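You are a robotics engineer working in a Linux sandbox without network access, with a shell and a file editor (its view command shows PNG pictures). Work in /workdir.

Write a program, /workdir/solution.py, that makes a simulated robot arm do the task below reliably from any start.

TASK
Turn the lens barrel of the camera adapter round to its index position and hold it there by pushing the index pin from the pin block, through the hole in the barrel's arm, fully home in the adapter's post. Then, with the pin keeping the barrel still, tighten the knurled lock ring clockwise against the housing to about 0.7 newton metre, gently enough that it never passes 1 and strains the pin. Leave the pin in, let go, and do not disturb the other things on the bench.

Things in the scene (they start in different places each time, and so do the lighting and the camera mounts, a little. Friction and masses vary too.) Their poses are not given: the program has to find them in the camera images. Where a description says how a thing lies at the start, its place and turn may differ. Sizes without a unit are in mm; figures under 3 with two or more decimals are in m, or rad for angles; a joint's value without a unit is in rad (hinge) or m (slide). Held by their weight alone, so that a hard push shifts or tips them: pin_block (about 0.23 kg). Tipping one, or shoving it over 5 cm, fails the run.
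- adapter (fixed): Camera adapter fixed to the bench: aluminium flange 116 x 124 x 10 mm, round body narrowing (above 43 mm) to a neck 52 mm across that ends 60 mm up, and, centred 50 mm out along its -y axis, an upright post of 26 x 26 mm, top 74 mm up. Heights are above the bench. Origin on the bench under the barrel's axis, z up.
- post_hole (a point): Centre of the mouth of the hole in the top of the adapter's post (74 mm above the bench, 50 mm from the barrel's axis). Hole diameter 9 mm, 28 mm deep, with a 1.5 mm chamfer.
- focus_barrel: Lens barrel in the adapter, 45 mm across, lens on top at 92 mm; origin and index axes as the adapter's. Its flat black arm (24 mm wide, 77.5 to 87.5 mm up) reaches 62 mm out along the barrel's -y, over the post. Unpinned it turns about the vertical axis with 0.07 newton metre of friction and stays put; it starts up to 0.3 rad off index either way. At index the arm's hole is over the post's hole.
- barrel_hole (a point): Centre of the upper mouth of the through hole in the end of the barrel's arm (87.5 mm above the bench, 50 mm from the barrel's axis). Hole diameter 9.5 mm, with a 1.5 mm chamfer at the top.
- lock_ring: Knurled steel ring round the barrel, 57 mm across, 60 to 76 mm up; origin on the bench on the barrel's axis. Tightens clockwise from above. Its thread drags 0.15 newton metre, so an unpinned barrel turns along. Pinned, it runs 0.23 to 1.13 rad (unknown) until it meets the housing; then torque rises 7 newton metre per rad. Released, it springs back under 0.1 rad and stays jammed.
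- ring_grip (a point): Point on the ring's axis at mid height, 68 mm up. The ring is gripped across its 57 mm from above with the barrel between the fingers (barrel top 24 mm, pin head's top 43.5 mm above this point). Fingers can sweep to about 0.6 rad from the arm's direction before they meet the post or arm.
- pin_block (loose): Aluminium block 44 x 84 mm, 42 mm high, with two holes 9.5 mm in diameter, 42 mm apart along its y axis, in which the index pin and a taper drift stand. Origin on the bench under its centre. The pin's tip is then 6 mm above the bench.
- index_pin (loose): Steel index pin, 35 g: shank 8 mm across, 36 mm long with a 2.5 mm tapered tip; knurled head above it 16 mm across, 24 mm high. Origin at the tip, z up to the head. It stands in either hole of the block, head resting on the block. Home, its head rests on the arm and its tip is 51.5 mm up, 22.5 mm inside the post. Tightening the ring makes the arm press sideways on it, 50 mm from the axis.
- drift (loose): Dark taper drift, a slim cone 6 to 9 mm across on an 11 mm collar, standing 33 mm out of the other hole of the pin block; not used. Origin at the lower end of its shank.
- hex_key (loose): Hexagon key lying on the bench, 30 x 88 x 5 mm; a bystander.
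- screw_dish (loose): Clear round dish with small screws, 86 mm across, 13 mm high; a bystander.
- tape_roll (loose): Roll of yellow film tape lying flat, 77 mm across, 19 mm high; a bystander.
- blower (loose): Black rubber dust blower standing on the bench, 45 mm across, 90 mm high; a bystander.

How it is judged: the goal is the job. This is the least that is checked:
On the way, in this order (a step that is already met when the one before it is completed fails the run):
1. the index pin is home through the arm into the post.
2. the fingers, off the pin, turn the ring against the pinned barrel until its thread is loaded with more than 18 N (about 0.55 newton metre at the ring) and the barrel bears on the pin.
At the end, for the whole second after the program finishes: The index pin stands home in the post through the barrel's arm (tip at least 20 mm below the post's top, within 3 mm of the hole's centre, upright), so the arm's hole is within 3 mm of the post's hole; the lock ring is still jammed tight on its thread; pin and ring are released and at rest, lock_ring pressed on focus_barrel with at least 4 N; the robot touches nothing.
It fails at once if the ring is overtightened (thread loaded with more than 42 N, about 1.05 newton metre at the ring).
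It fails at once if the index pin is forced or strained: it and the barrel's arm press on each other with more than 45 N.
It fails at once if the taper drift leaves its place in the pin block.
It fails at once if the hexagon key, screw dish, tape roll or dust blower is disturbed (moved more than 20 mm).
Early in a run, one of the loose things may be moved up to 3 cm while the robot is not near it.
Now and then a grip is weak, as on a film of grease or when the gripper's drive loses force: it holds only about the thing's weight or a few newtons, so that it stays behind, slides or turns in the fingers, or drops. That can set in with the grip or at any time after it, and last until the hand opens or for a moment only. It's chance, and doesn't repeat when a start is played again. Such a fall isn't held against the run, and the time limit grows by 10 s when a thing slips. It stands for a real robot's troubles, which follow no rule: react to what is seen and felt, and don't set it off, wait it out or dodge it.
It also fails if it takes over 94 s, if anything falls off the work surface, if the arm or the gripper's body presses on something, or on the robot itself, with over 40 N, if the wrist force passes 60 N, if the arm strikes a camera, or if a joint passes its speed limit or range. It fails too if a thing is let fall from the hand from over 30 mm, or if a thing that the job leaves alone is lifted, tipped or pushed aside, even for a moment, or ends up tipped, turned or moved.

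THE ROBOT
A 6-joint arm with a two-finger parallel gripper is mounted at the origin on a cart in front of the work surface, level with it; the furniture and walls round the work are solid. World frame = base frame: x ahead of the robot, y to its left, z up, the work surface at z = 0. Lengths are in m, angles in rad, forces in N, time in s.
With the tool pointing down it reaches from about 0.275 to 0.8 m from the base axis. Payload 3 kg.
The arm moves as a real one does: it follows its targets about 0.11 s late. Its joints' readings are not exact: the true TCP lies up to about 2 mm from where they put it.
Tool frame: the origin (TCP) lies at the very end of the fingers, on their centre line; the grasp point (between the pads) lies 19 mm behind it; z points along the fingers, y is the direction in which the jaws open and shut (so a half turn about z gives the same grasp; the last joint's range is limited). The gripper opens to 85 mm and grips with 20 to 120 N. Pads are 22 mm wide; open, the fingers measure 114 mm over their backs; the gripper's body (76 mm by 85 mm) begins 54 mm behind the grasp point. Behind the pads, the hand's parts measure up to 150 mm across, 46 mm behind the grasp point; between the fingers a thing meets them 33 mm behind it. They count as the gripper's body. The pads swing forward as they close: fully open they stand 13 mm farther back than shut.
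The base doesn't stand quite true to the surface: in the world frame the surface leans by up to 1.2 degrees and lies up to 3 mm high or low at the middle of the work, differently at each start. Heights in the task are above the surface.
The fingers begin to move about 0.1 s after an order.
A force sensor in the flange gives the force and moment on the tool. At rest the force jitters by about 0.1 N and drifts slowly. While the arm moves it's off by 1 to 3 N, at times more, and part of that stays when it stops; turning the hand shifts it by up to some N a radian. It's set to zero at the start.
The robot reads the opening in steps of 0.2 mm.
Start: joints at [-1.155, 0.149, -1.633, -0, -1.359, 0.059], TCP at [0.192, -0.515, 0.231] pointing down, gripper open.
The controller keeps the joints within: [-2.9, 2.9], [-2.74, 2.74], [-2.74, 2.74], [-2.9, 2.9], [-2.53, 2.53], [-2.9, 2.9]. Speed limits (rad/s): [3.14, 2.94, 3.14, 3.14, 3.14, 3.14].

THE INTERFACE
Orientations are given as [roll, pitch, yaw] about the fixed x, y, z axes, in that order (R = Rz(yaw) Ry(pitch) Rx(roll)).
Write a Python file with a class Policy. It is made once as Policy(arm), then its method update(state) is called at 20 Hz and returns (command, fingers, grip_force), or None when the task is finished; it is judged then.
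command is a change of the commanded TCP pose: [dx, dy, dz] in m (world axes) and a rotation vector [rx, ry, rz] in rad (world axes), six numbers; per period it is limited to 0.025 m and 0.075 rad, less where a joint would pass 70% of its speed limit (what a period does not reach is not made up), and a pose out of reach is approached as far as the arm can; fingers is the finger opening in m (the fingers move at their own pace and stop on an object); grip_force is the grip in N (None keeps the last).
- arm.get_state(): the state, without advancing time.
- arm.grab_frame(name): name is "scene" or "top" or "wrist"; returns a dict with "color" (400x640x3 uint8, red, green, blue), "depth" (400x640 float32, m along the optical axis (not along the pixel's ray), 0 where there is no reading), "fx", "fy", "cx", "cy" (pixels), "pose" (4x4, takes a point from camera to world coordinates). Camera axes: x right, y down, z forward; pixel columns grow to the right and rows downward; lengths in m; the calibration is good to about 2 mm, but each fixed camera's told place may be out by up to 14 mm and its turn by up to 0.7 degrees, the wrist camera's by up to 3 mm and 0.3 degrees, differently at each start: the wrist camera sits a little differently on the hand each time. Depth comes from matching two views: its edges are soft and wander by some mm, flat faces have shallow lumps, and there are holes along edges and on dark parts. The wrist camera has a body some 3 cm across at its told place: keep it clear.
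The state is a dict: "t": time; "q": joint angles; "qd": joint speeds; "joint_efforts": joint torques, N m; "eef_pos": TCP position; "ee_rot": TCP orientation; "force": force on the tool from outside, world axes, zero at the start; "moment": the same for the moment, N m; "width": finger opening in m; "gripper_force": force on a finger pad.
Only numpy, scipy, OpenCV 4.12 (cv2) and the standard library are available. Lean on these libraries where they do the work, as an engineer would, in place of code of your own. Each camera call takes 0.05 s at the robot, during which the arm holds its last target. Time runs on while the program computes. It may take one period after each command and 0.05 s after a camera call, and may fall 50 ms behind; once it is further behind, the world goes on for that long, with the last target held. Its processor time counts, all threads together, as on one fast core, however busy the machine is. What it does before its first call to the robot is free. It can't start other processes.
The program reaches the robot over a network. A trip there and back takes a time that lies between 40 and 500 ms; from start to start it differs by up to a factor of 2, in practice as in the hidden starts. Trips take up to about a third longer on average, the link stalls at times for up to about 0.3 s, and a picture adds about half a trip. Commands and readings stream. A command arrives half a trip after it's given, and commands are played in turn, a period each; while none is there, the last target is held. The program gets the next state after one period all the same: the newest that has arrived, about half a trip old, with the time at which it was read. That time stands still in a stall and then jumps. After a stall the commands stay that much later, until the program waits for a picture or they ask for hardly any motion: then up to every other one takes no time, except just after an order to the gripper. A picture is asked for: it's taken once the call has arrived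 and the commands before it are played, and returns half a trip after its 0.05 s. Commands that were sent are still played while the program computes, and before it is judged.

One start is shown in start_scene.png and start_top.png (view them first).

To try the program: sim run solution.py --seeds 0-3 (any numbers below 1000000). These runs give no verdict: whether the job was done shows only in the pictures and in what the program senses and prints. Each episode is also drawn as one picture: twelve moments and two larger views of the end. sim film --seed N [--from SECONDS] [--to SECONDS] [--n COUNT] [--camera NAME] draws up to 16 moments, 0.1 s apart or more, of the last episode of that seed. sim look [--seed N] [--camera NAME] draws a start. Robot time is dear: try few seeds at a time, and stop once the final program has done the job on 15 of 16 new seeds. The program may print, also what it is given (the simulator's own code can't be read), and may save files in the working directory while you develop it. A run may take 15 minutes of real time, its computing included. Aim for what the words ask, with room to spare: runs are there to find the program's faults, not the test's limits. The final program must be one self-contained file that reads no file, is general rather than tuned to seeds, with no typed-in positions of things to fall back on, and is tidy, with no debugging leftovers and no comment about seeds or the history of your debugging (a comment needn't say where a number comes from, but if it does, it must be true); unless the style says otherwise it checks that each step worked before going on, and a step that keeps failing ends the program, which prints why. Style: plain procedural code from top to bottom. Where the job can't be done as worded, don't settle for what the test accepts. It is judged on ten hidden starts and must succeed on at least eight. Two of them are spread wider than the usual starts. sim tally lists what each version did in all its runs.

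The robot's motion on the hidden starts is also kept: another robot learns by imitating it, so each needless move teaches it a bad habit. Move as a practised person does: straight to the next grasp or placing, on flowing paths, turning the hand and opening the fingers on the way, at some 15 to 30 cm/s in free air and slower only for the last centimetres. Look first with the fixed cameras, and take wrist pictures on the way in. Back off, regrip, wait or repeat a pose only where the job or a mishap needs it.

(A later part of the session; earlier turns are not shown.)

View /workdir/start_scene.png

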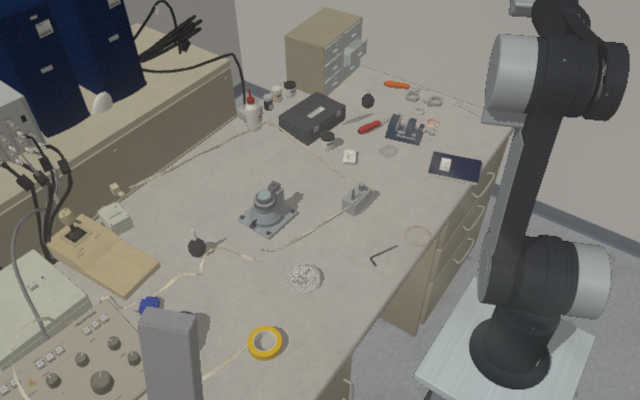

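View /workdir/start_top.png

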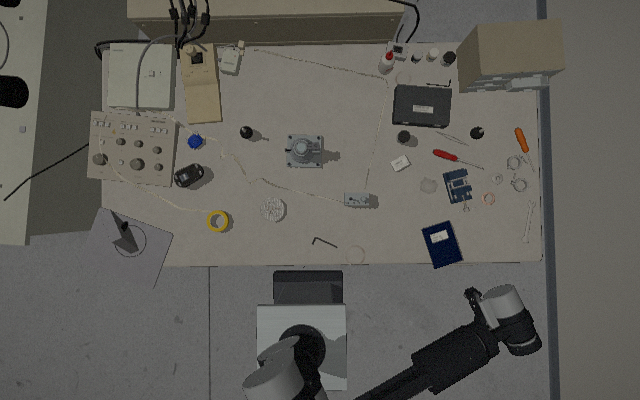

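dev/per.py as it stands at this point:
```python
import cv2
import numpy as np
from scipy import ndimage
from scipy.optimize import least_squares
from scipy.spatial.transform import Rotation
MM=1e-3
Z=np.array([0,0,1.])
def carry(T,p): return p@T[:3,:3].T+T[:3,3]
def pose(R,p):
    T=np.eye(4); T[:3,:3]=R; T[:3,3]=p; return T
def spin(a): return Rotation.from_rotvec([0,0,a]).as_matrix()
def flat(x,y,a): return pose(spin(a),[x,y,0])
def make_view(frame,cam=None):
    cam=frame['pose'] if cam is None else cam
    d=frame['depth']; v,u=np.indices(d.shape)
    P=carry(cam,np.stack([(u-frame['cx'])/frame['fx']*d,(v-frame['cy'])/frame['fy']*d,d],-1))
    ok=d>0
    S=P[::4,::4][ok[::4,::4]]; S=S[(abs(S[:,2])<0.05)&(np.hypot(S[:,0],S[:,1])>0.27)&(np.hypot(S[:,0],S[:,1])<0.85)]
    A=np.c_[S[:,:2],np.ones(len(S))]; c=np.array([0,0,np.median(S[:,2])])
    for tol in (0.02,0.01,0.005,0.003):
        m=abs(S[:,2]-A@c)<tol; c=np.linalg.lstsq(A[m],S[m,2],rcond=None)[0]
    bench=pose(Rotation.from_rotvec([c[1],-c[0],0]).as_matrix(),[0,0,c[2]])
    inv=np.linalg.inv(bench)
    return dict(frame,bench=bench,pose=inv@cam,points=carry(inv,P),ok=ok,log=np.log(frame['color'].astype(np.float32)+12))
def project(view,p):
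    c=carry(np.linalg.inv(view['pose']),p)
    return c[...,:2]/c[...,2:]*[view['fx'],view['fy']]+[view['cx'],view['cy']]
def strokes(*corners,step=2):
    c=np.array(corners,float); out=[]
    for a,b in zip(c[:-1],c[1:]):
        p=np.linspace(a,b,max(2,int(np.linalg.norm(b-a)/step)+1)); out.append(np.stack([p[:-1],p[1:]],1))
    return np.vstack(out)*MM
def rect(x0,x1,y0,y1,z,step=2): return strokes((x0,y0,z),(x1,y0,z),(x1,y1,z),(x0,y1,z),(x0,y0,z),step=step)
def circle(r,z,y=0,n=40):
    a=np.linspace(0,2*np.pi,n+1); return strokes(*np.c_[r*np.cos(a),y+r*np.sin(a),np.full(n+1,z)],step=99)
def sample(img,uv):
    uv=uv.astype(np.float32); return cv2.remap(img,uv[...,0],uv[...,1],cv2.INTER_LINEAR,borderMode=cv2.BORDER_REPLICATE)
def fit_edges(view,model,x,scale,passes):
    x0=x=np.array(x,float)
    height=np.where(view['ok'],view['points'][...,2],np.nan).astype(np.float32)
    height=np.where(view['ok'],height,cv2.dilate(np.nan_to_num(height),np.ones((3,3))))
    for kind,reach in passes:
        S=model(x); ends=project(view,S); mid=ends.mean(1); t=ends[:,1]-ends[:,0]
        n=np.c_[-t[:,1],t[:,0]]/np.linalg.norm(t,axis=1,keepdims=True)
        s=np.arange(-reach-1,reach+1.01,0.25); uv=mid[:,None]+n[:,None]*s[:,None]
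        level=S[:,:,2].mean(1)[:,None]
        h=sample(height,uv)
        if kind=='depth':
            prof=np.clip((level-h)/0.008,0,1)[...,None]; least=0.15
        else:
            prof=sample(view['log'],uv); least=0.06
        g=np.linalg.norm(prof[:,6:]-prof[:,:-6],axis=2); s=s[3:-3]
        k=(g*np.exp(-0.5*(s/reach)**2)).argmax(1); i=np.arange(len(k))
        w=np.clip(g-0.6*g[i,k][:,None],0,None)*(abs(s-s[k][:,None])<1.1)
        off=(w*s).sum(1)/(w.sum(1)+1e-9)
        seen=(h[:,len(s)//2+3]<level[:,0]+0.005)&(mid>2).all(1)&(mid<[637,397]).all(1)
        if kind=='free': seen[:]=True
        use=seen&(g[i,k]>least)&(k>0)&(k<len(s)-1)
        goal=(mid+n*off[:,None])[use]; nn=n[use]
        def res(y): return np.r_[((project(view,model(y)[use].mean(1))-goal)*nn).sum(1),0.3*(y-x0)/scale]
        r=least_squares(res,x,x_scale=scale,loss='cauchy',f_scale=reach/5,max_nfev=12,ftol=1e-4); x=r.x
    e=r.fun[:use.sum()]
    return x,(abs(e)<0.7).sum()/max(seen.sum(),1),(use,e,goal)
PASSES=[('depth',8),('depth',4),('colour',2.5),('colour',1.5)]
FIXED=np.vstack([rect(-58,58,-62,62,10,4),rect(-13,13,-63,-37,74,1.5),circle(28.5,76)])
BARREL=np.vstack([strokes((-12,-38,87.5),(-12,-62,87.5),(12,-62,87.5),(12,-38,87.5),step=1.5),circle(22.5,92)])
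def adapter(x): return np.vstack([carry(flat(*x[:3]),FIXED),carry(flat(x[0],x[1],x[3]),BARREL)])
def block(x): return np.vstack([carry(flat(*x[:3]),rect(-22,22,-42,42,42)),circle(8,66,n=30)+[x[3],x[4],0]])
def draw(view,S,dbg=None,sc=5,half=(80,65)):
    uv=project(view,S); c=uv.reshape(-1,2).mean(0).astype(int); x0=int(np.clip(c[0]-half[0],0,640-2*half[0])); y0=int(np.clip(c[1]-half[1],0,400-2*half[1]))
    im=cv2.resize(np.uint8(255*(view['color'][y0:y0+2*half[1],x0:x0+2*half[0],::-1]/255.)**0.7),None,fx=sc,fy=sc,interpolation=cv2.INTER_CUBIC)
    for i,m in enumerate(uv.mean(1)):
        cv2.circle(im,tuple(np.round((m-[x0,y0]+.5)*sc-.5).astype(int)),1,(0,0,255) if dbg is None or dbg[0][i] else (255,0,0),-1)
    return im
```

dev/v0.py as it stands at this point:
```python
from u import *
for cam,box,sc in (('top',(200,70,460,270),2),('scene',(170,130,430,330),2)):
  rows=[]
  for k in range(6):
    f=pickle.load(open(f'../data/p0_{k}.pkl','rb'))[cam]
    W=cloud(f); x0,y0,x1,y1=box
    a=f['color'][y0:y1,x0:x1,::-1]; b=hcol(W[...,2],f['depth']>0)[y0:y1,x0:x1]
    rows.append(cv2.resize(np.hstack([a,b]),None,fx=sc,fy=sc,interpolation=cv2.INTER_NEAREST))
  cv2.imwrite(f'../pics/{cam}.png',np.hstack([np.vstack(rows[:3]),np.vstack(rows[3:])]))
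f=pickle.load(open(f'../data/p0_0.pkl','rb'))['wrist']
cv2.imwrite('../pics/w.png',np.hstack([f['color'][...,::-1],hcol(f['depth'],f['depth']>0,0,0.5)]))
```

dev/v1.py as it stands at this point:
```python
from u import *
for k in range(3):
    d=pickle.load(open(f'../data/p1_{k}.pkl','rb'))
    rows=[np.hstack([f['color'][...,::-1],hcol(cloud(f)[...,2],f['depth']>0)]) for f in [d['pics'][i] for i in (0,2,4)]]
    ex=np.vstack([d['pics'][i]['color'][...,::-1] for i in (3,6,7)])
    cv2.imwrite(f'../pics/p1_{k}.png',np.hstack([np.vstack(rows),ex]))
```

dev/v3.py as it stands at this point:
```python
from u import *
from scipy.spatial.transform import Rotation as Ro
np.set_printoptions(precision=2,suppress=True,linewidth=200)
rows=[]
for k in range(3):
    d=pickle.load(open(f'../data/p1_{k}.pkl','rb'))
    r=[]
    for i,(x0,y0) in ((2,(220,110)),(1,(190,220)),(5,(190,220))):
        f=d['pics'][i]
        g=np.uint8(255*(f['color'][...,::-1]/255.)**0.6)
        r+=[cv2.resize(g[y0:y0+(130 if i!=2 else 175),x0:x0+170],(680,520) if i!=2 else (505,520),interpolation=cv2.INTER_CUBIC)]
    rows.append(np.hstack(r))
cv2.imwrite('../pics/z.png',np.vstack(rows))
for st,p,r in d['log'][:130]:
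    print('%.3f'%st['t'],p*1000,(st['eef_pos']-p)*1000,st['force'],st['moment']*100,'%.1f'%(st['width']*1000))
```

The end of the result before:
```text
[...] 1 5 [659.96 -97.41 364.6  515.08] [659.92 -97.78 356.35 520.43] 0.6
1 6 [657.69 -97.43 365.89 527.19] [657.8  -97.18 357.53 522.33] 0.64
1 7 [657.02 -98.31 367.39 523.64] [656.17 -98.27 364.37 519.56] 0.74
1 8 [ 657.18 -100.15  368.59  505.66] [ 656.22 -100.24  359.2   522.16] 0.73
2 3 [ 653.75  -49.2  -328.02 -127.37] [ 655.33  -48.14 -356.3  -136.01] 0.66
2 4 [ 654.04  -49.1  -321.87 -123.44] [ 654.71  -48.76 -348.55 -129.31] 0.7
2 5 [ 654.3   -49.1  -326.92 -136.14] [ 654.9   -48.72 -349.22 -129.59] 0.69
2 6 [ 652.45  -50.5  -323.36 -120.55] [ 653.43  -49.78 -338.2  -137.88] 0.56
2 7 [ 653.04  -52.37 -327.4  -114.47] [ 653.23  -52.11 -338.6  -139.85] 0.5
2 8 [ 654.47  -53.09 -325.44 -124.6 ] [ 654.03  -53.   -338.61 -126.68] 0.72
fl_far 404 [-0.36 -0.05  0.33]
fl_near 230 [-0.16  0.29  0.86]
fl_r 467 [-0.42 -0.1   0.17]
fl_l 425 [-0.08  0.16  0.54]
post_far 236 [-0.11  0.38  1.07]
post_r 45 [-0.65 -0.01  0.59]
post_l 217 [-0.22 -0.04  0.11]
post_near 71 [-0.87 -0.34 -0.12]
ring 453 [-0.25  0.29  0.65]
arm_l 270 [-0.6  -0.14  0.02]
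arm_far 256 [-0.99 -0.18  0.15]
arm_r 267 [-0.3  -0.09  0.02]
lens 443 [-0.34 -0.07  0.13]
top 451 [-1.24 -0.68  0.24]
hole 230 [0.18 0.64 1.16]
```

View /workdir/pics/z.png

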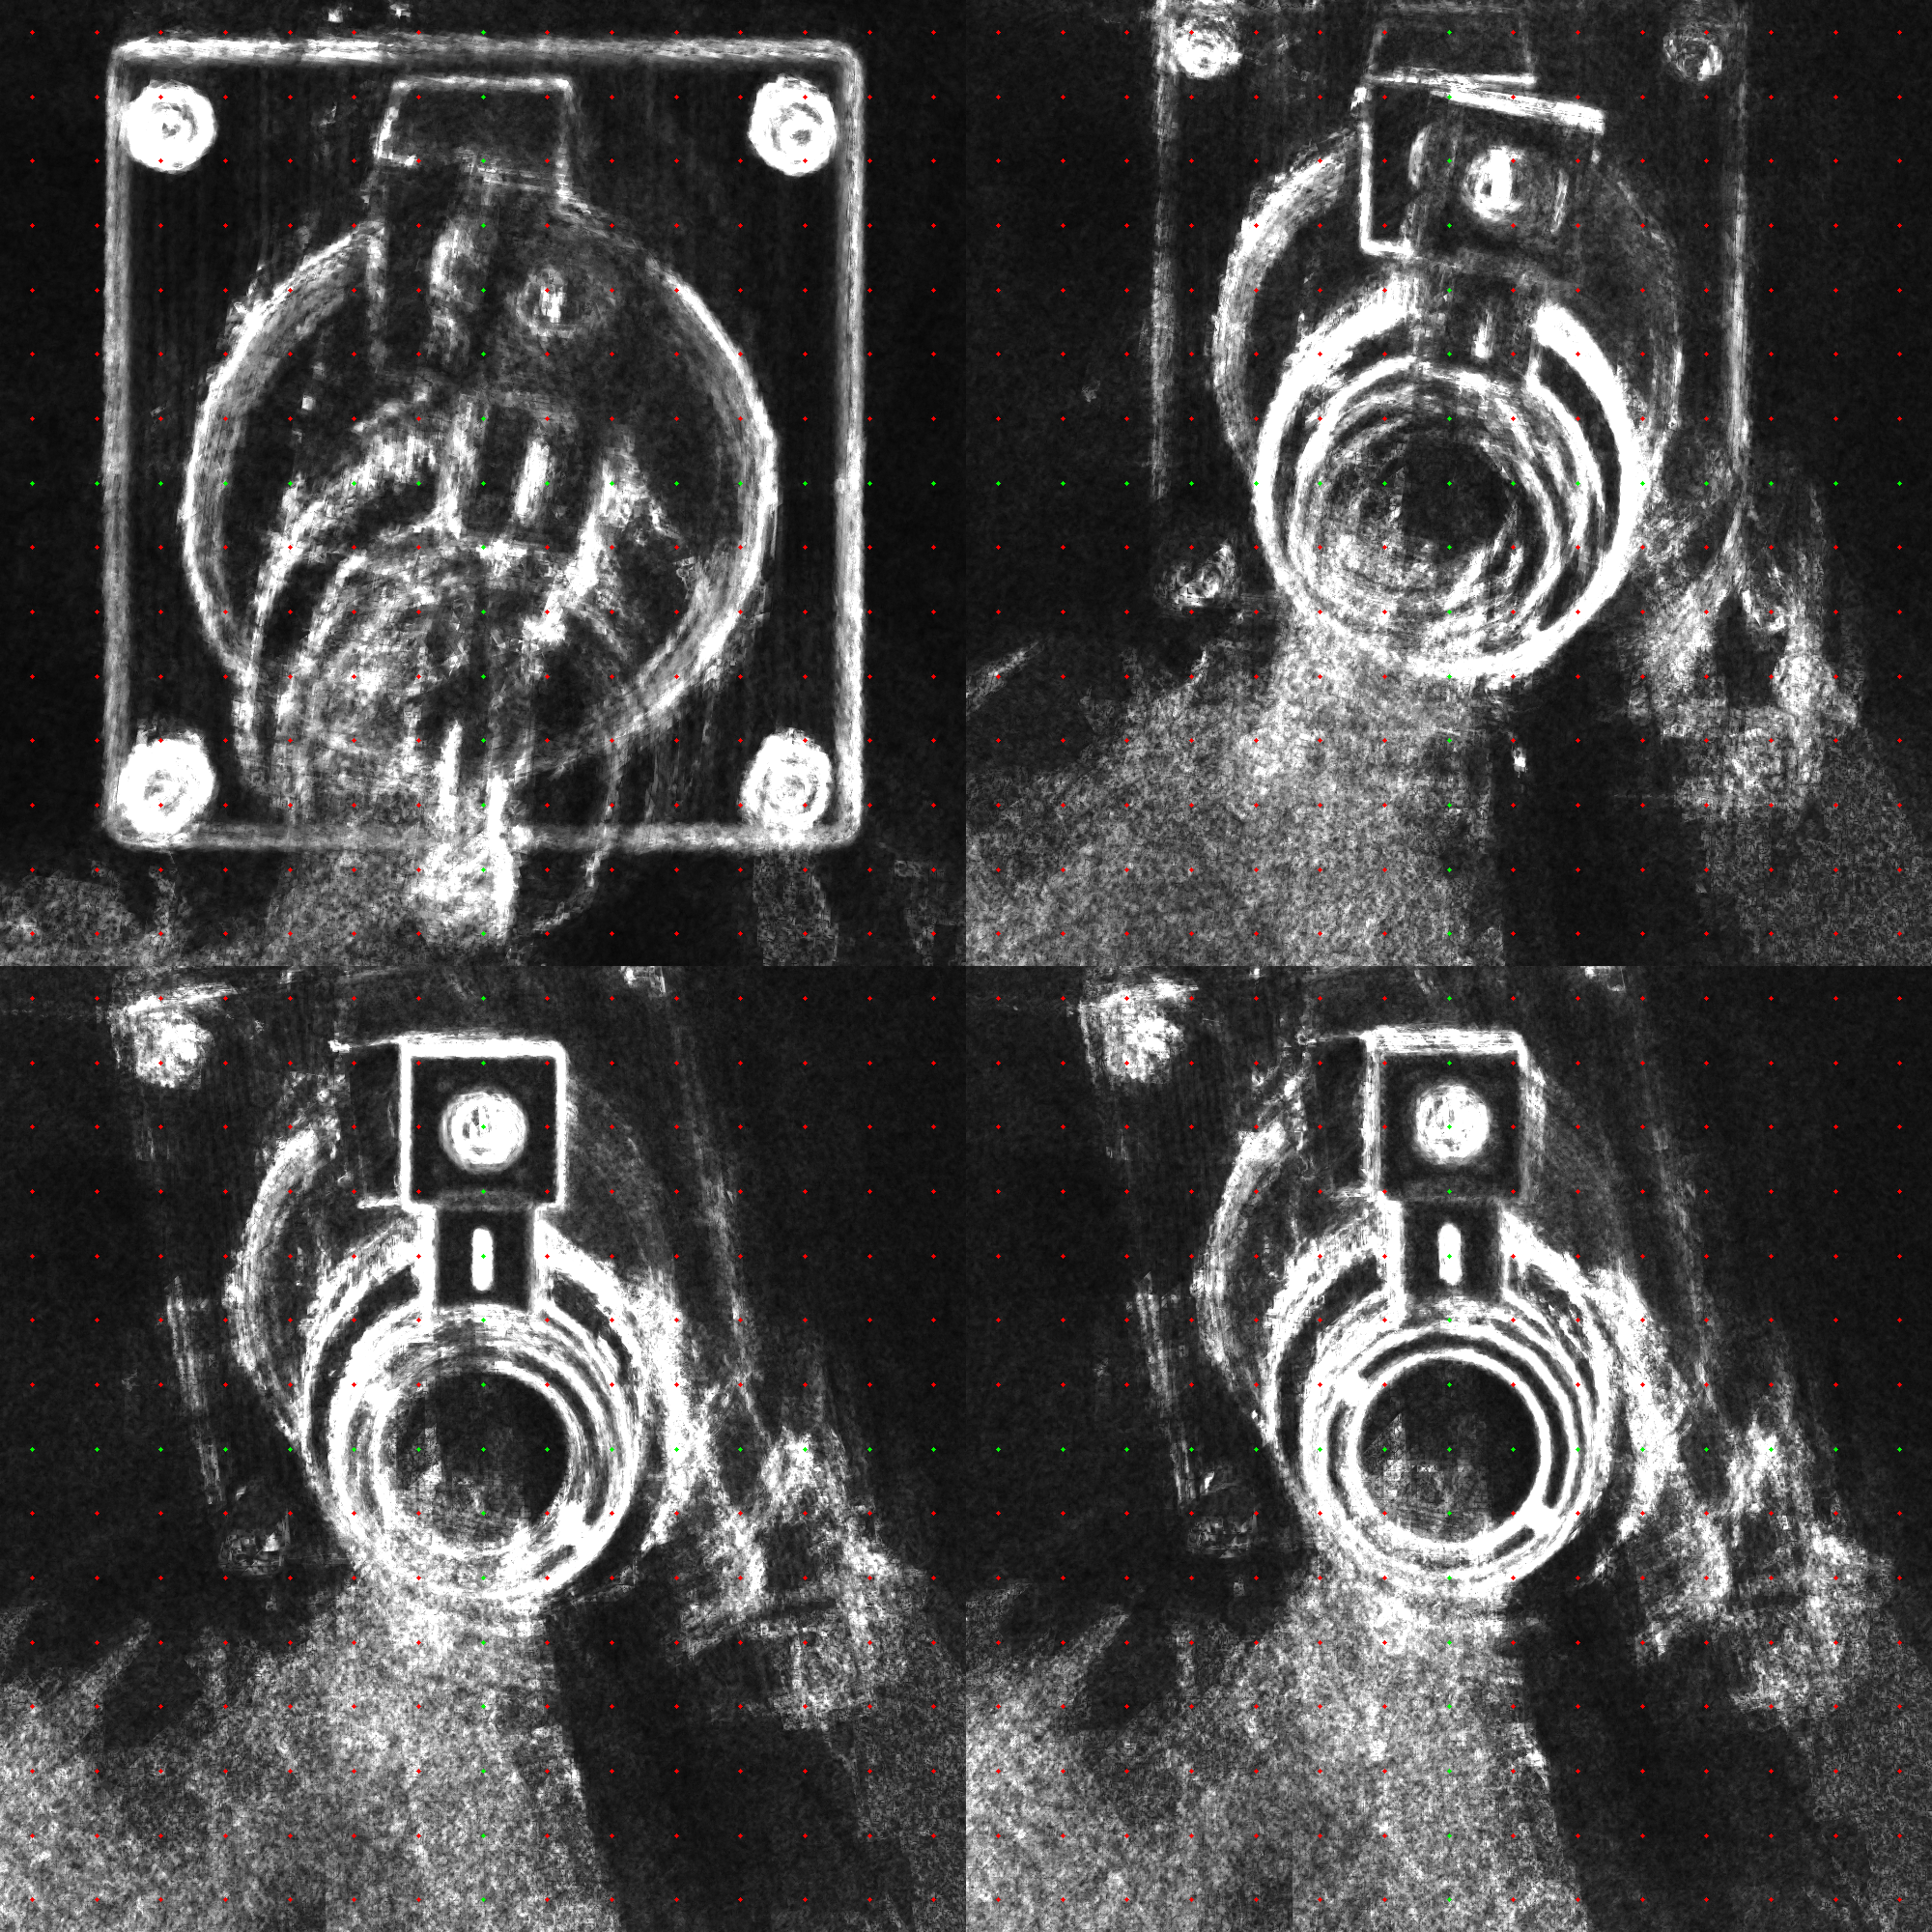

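```bash
cd /workdir/dev; python3 - <<'E'
s=open('per.py').read()
a=s.index('def fit_edges'); b=s.index('def block')
s=s[:a]+'''def find_edges(view,S,kind,reach):
    ends=project(view,S); mid=ends.mean(1); t=ends[:,1]-ends[:,0]
    n=np.c_[-t[:,1],t[:,0]]/np.linalg.norm(t,axis=1,keepdims=True)
    s=np.arange(-reach-1,reach+1.01,0.25); uv=mid[:,None]+n[:,None]*s[:,None]
    level=S[:,:,2].mean(1)[:,None]
    h=sample(view['height'],uv)
    prof=np.clip((level-h)/0.008,0,1)[...,None]*0.4 if kind=='depth' else sample(view['log'],uv)
    g=np.linalg.norm(prof[:,6:]-prof[:,:-6],axis=2); s=s[3:-3]
    k=(g*np.exp(-0.5*(s/reach)**2)).argmax(1); i=np.arange(len(k))
    w=np.clip(g-0.6*g[i,k][:,None],0,None)*(abs(s-s[k][:,None])<1.1)
    off=(w*s).sum(1)/(w.sum(1)+1e-9)
    seen=((h[:,len(s)//2+3]<level[:,0]+0.006)|(kind=='own'))&(mid>2).all(1)&(mid<[637,397]).all(1)
    use=seen&(g[i,k]>0.07)&(k>0)&(k<len(s)-1)
    return i[use],(mid+n*off[:,None])[use],n[use]
def fit_edges(view,model,x,scale,passes):
    x0=x=np.array(x,float)
    for kinds,reach in passes:
        S=model(x)
        i,goal,nn=map(np.concatenate,zip(*[find_edges(view,S,k,reach) for k in kinds]))
        def res(y): return np.r_[((project(view,model(y)[i].mean(1))-goal)*nn).sum(1),0.3*(y-x0)/scale]
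        r=least_squares(res,x,x_scale=scale,loss='cauchy',f_scale=reach/4,max_nfev=12,ftol=1e-4); x=r.x
    e=r.fun[:len(i)]
    return x,(abs(e)<0.8).sum()/len(S)/len(kinds),(np.isin(np.arange(len(S)),i),e,i)
D=('depth',); DC=('depth','colour')
PASSES=[(D,8),(D,4),(DC,2.5),(DC,2)]
FIXED=np.vstack([rect(-58,58,-68,56,10,4),rect(-13,13,-63,-37,74,1.5),circle(28.5,76)])
BARREL=np.vstack([strokes((-12,-38,87.5),(-12,-62,87.5),(12,-62,87.5),(12,-38,87.5),step=1.5),strokes((-8,-25,87.5),(-8,-37,87.5)),strokes((8,-25,87.5),(8,-37,87.5)),circle(15,92,n=60)])
def adapter(x): return np.vstack([carry(flat(*x[:3]),FIXED),carry(flat(x[0],x[1],x[3]),BARREL)])
'''+s[b:]
s=s.replace("    return dict(frame,bench=bench,pose=inv@cam,points=carry(inv,P),","    P=carry(inv,P); h=np.where(ok,P[...,2],0).astype(np.float32)\n    return dict(frame,bench=bench,pose=inv@cam,points=P,height=np.where(ok,h,cv2.dilate(h,np.ones((3,3)))),")
open('per.py','w').write(s)
E
cat > t3.py <<'E'
from per import *
import pickle,time
np.set_printoptions(precision=2,suppress=True,linewidth=200)
d=pickle.load(open('../data/p0_0.pkl','rb')); st=d['st']
T=pose(Rotation.from_euler('xyz',st['ee_rot']).as_matrix(),st['eef_pos']); CAM=np.linalg.inv(T)@d['wrist']['pose']; np.set_printoptions(precision=5); print(CAM); np.set_printoptions(precision=2)
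def back(w): return 57*(np.cos(-0.103)-np.sqrt(1-(w/114-0.103)**2))
def pads(w,g):
    z=-back(w)+g[0]; out=[]
    for s in(-1,1):
        i,o=s*(w/2+g[1]),s*(w/2+g[2])
        out+=[strokes((g[3],i,z-32),(g[3],i,z-1)),strokes((g[3],o,z-32),(g[3],o,z-1)),strokes((g[3],i,z),(g[3],o,z),step=0.6)]
    y=-(w/2+g[4])
    out+=[strokes((-g[3],y,z-33),(-g[3],y,z-3)),strokes((g[3]-2,y,z),(-g[3]+2,y,z))]
    return np.vstack(out)
G=np.array([0,1.25,7.5,11,0]); rows=[]
if __name__=='__main__':
  for k in range(3):
    d=pickle.load(open(f'../data/p1_{k}.pkl','rb')); r=[]; A=[];Y=[]
    for i in range(9):
        f=d['pics'][i]; v=make_view(f); w=f['st']['width']*1000; Tl=f['pose']@np.linalg.inv(CAM)
        vt=dict(v,pose=CAM)
        if i in(1,2,5,7):
            m=lambda x: pads(w,G)+x
            x,q,dbg=fit_edges(vt,m,[0,0,0],np.full(3,.003),[(('own',),8),(('own',),4),(('own',),2),(('own',),1.5)])
            m2=lambda x: pads(w,G+[0,x[3],x[4],0,x[5]])+x[:3]
            x2=fit_edges(vt,m2,[*x,0,0,0],np.r_[np.full(3,.003),2,2,2],[(('own',),2),(('own',),1.5)])[0]
            print(k,i,w,'pads',x*1000,round(q,2),x2[:3]*1000,x2[3:])
            if i in (1,5): r.append(draw(vt,m(x),dbg,5,(90,60)))
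        if i>=3:
            a=d['a']; x=[a[0],a[1],a[2],a[2]]
            x,q,dbg=fit_edges(v,adapter,x,np.array([.01,.01,.3,.3]),[(D,20),(D,14)]+PASSES)
            p=carry(v['bench'],np.array([*x[:2],.08])); print('   ',k,i,x*1000,round(q,2),p*1000)
            A.append(np.c_[np.eye(2),Tl[:2,:2]]); Y.append(p[:2])
    s=np.linalg.lstsq(np.vstack(A),np.concatenate(Y),rcond=None); print('rot calib',s[0]*1000,(np.vstack(A)@s[0]-np.concatenate(Y))*1000)
    rows.append(np.hstack(r))
  cv2.imwrite('../pics/z.png',np.vstack(rows))
E
OMP_NUM_THREADS=1 python3 t3.py
```

View /workdir/pics/z.png

```text
[[-0.0004  -0.9611  -0.27619  0.07045]
 [ 1.      -0.00049  0.00025  0.01761]
 [-0.00038 -0.27619  0.9611  -0.14325]
 [ 0.       0.       0.       1.     ]]
0 1 39.989999999999995 pads [-2.49  0.26 -3.68] 0.62 [-2.58 -0.01 -3.45] [-0.16  0.19 -0.24]
Traceback (most recent call last):
  File "/workdir/dev/t3.py", line 26, in <module>
    x2=fit_edges(vt,m2,[*x,0,0,0],np.r_[np.full(3,.003),2,2,2],[(('own',),2),(('own',),1.5)])[0]
       ~~~~~~~~~^^^^^^^^^^^^^^^^^^^^^^^^^^^^^^^^^^^^^^^^^^^^^^^^^^^^^^^^^^^^^^^^^^^^^^^^^^^^^
  File "/workdir/dev/per.py", line 59, in fit_edges
    r=least_squares(res,x,x_scale=scale,loss='cauchy',f_scale=reach/4,max_nfev=12,ftol=1e-4); x=r.x
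  File "/workdir/dev/per.py", line 58, in res
    def res(y): return np.r_[((project(view,model(y)[i].mean(1))-goal)*nn).sum(1),0.3*(y-x0)/scale]
                                            ~~~~~~~~^^^
IndexError: index 94 is out of bounds for axis 0 with size 94
```

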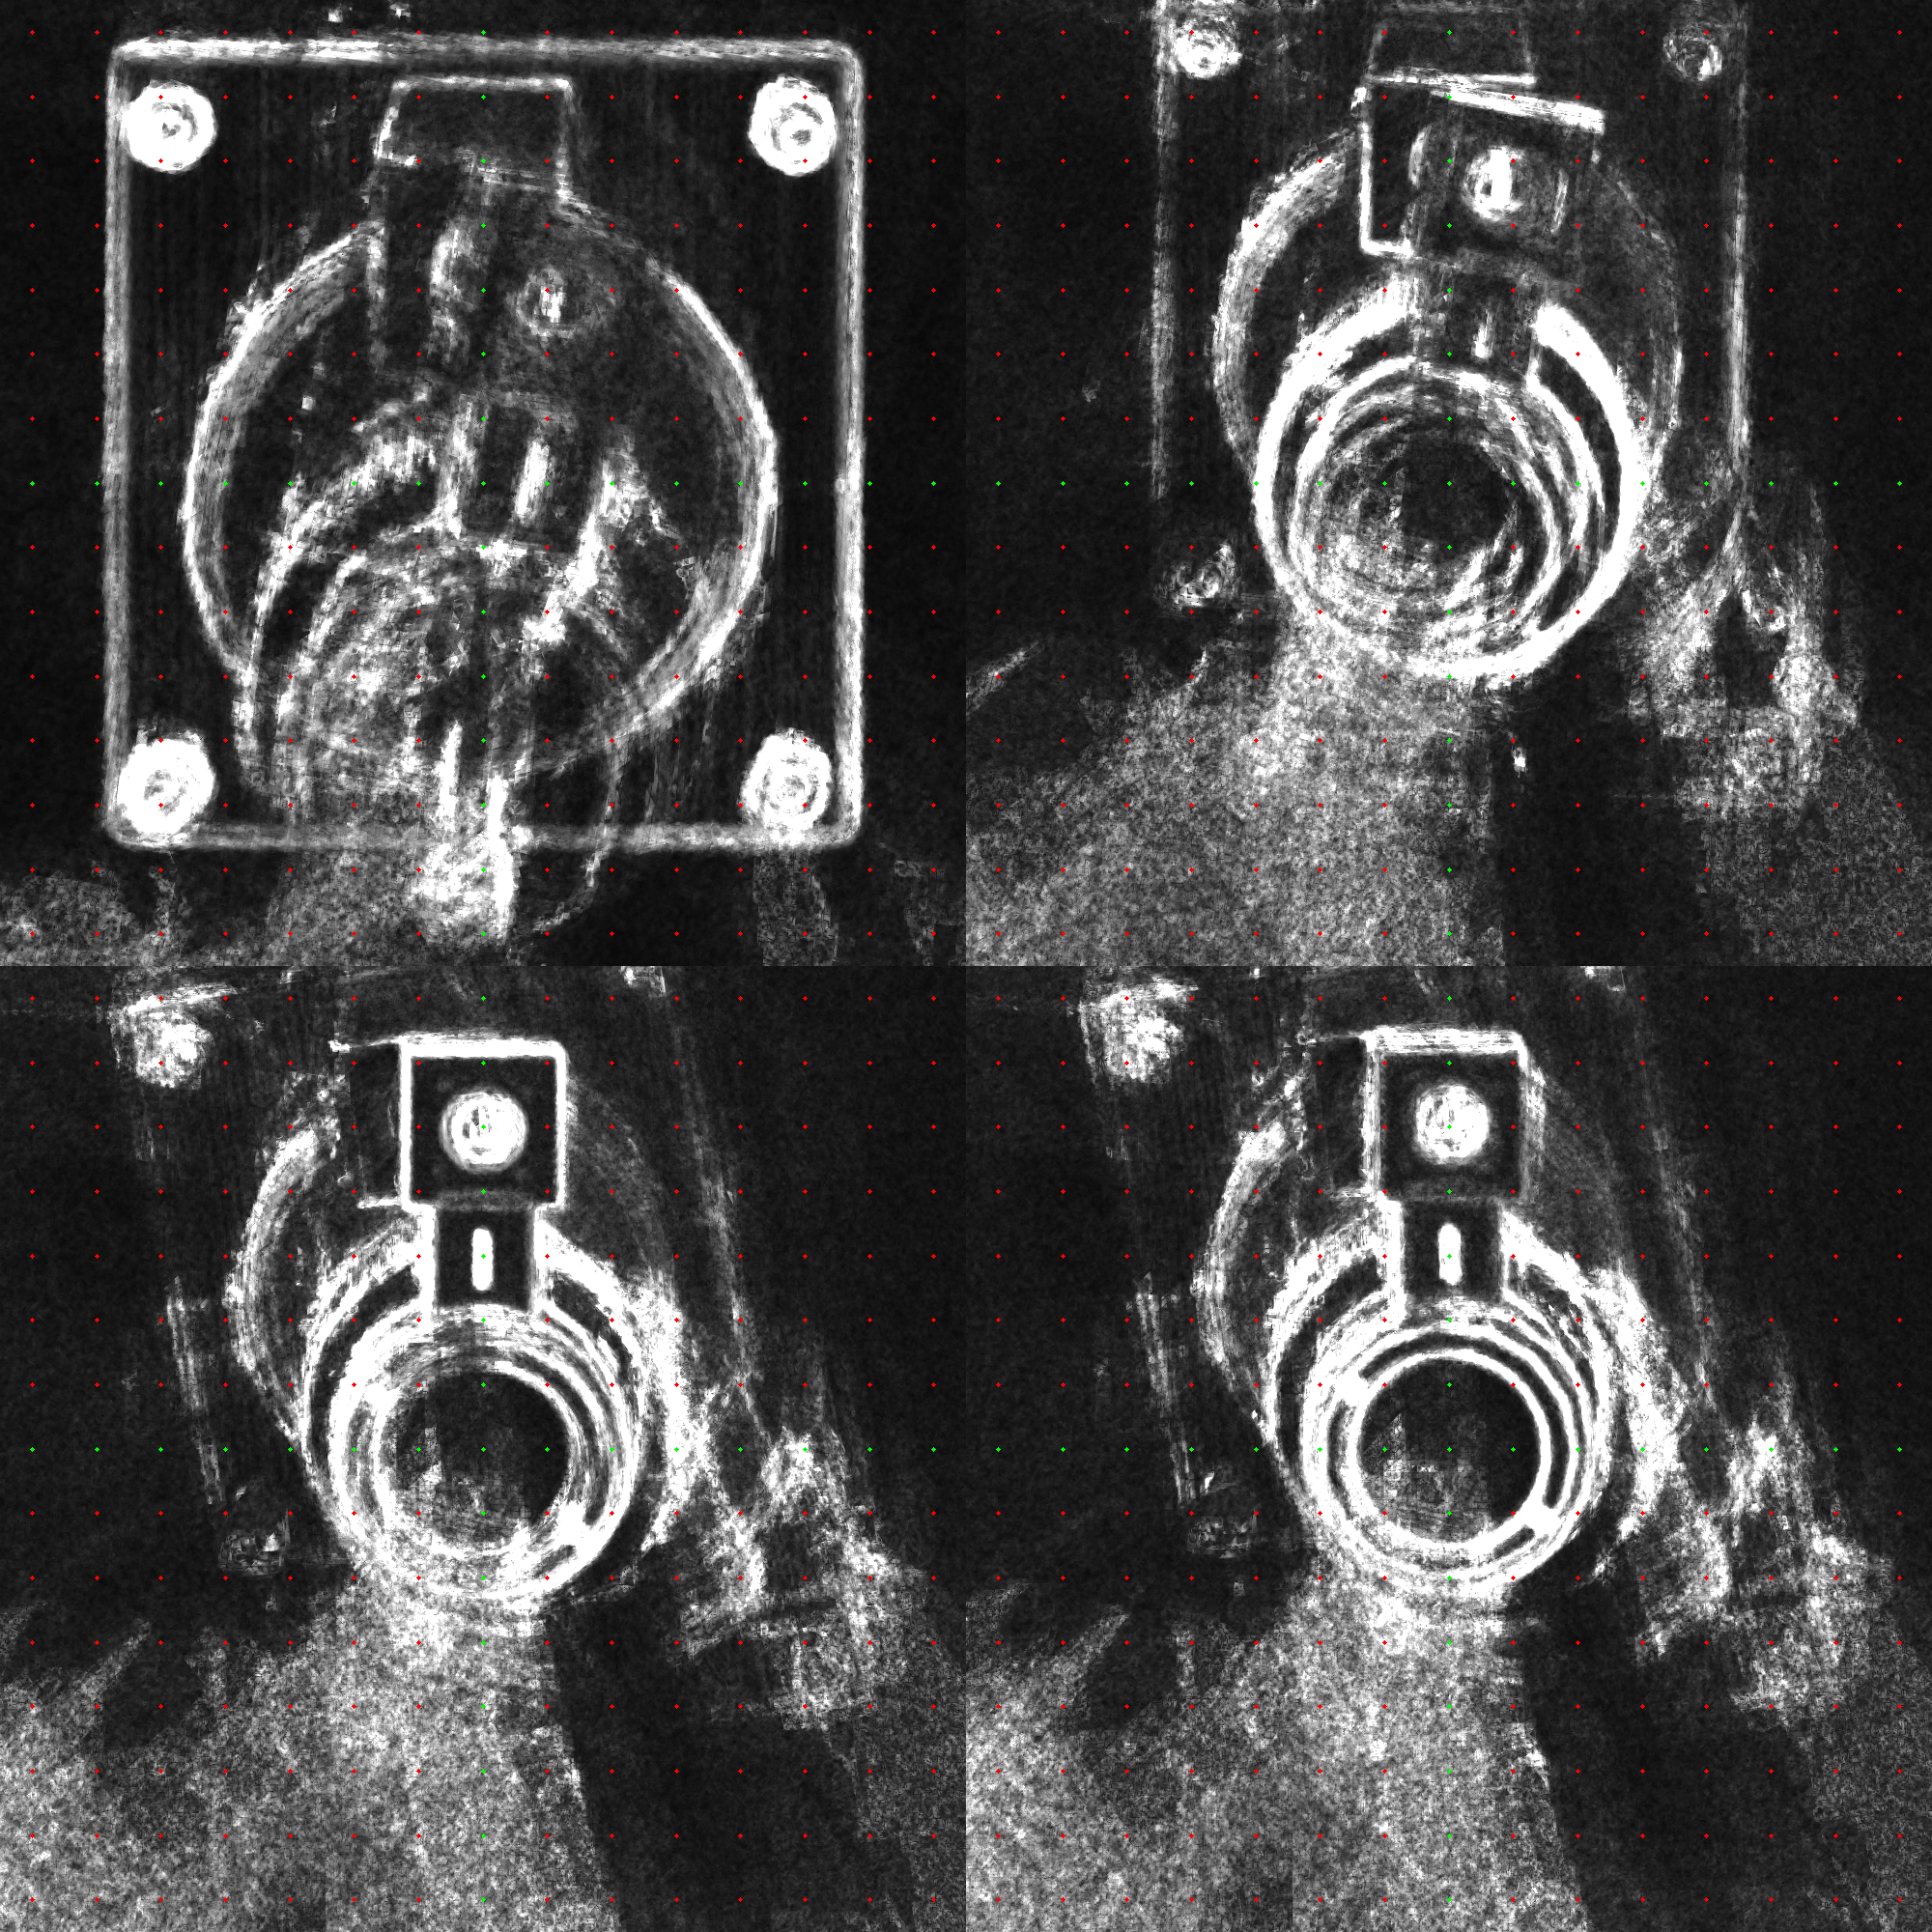

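```bash
cd /workdir/dev; python3 - <<'E'
s=open('t3.py').read()
s=s.replace("strokes((g[3],i,z),(g[3],o,z),step=0.6)","strokes(*np.linspace((g[3],i,z),(g[3],o,z),11),step=99)")
s=s.replace("            print(k,i,w,'pads'","""            S=np.array([(11,s*(w/2+4.4),-z) for s in(-1,1) for z in range(10,30)])*MM+x; uv=project(vt,S); dd=sample(f['depth'],uv[None])[0]; print('dz',np.median((dd-carry(np.linalg.inv(CAM),S)[:,2])[dd>0])*1000,end=' ')
            print(k,i,w,'pads'""")
open('t3.py','w').write(s)
E
OMP_NUM_THREADS=1 python3 t3.py
```

View /workdir/pics/z.png

```text
[[-0.0004  -0.9611  -0.27619  0.07045]
 [ 1.      -0.00049  0.00025  0.01761]
 [-0.00038 -0.27619  0.9611  -0.14325]
 [ 0.       0.       0.       1.     ]]
dz -1.50953212599661 0 1 39.989999999999995 pads [-2.49  0.26 -3.68] 0.62 [-8.04 -1.79  8.66] [1.54 3.02 0.41]
dz -1.3937357193567756 0 2 39.989999999999995 pads [-2.46  0.28 -3.7 ] 0.62 [-7.89 -0.81  8.37] [2.43 1.98 1.32]
    0 3 [ 692.24 -137.01 -384.95 -256.45] 0.41 [ 692.07 -138.08   82.05]
    0 4 [ 692.16 -137.26 -388.91 -253.1 ] 0.4 [ 691.99 -138.32   82.14]
dz -5.795092719633383 0 5 15.996 pads [-4.43  0.13  0.99] 0.64 [-8.19 -0.86  9.45] [1.22 0.88 0.46]
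    0 5 [ 692.16 -137.28 -391.52 -252.01] 0.39 [ 691.98 -138.35   82.16]
    0 6 [ 691.18 -137.96 -390.78 -255.41] 0.37 [ 691.06 -139.26   82.3 ]
dz -9.95837284693868 0 7 15.996 pads [-6.4  -0.79  5.4 ] 0.7 [-7.37 -1.38  7.53] [ 0.39 -0.12 -0.31]
    0 7 [ 691.   -138.75 -383.36 -233.59] 0.4 [ 691.1  -140.17   82.37]
    0 8 [ 691.78 -139.78 -385.55 -254.91] 0.51 [ 692.13 -141.06   82.28]
rot calib [ 692.37 -139.64   -1.22    0.71] [-0.09 -0.2   0.02  0.05  0.03  0.07  0.02  0.19  0.03 -0.13 -0.01  0.03]
dz -4.625433184551317 1 1 39.989999999999995 pads [-3.37 -3.15  0.14] 0.67 [-7.15 -4.07  8.59] [0.92 1.85 1.12]
dz -2.2787477311354 1 2 39.989999999999995 pads [-2.2  -2.87 -2.42] 0.66 [-7.16 -4.79  8.73] [1.6  2.58 0.44]
    1 3 [659.55 -97.32 360.76 519.77] 0.5 [660.84 -97.51  78.98]
    1 4 [659.61 -97.46 361.86 517.25] 0.47 [660.9  -97.65  78.94]
dz -0.6719238507489345 1 5 15.996 pads [-1.86 -2.69 11.44] 0.51 [ 2.19 -1.59  1.25] [-0.91 -0.8  -0.31]
    1 5 [659.66 -97.46 360.47 512.57] 0.45 [660.96 -97.65  78.92]
    1 6 [657.73 -97.16 359.24 523.69] 0.48 [659.06 -97.37  78.96]
dz -9.830985297205538 1 7 15.996 pads [-5.81 -3.98  5.48] 0.65 [-7.81 -4.97 10.  ] [ 0.51  0.12 -0.37]
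    1 7 [656.28 -98.23 358.96 525.07] 0.42 [657.67 -98.41  78.96]
    1 8 [ 656.28 -100.25  361.61  524.47] 0.47 [ 657.66 -100.35   78.97]
rot calib [659.6  -99.33  -0.84  -1.97] [ 0.08 -0.14 -0.02  0.03 -0.07  0.03 -0.01  0.11 -0.03 -0.06  0.04  0.03]
dz -1.7343968824866525 2 1 39.989999999999995 pads [-3.2  -0.49 -1.78] 0.68 [-10.16  -2.73  13.71] [2.18 3.5  0.93]
dz -2.4439529902984676 2 2 39.989999999999995 pads [-3.31 -0.53 -1.6 ] 0.66 [-10.22  -2.75  13.76] [2.19 3.53 0.92]
    2 3 [ 654.14  -48.55 -333.12 -128.19] 0.39 [654.2  -49.84  78.7 ]
    2 4 [ 654.15  -48.69 -330.08 -119.98] 0.44 [654.23 -50.01  78.8 ]
dz -8.84299157034192 2 5 15.996 pads [-6.56 -1.31  5.91] 0.77 [-9.52 -2.37 12.58] [ 0.63  0.45 -0.12]
    2 5 [ 654.42  -48.7  -334.61 -125.07] 0.4 [654.49 -50.02  78.85]
    2 6 [ 652.8   -50.35 -330.72 -126.72] 0.38 [652.76 -51.47  78.69]
dz -2.5615075526833064 2 7 15.996 pads [-3.7  -0.44 -0.56] 0.63 [-9.27 -1.65 11.99] [1.29 1.05 0.53]
    2 7 [ 652.82  -51.83 -326.56 -129.2 ] 0.36 [652.56 -52.96  78.71]
    2 8 [ 654.17  -52.98 -330.36 -127.26] 0.51 [653.79 -54.29  78.83]
rot calib [654.59 -52.23  -2.03   0.85] [ 0.07 -0.21  0.07 -0.04 -0.19 -0.03 -0.06  0.37 -0.02 -0.05  0.14 -0.04]
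```

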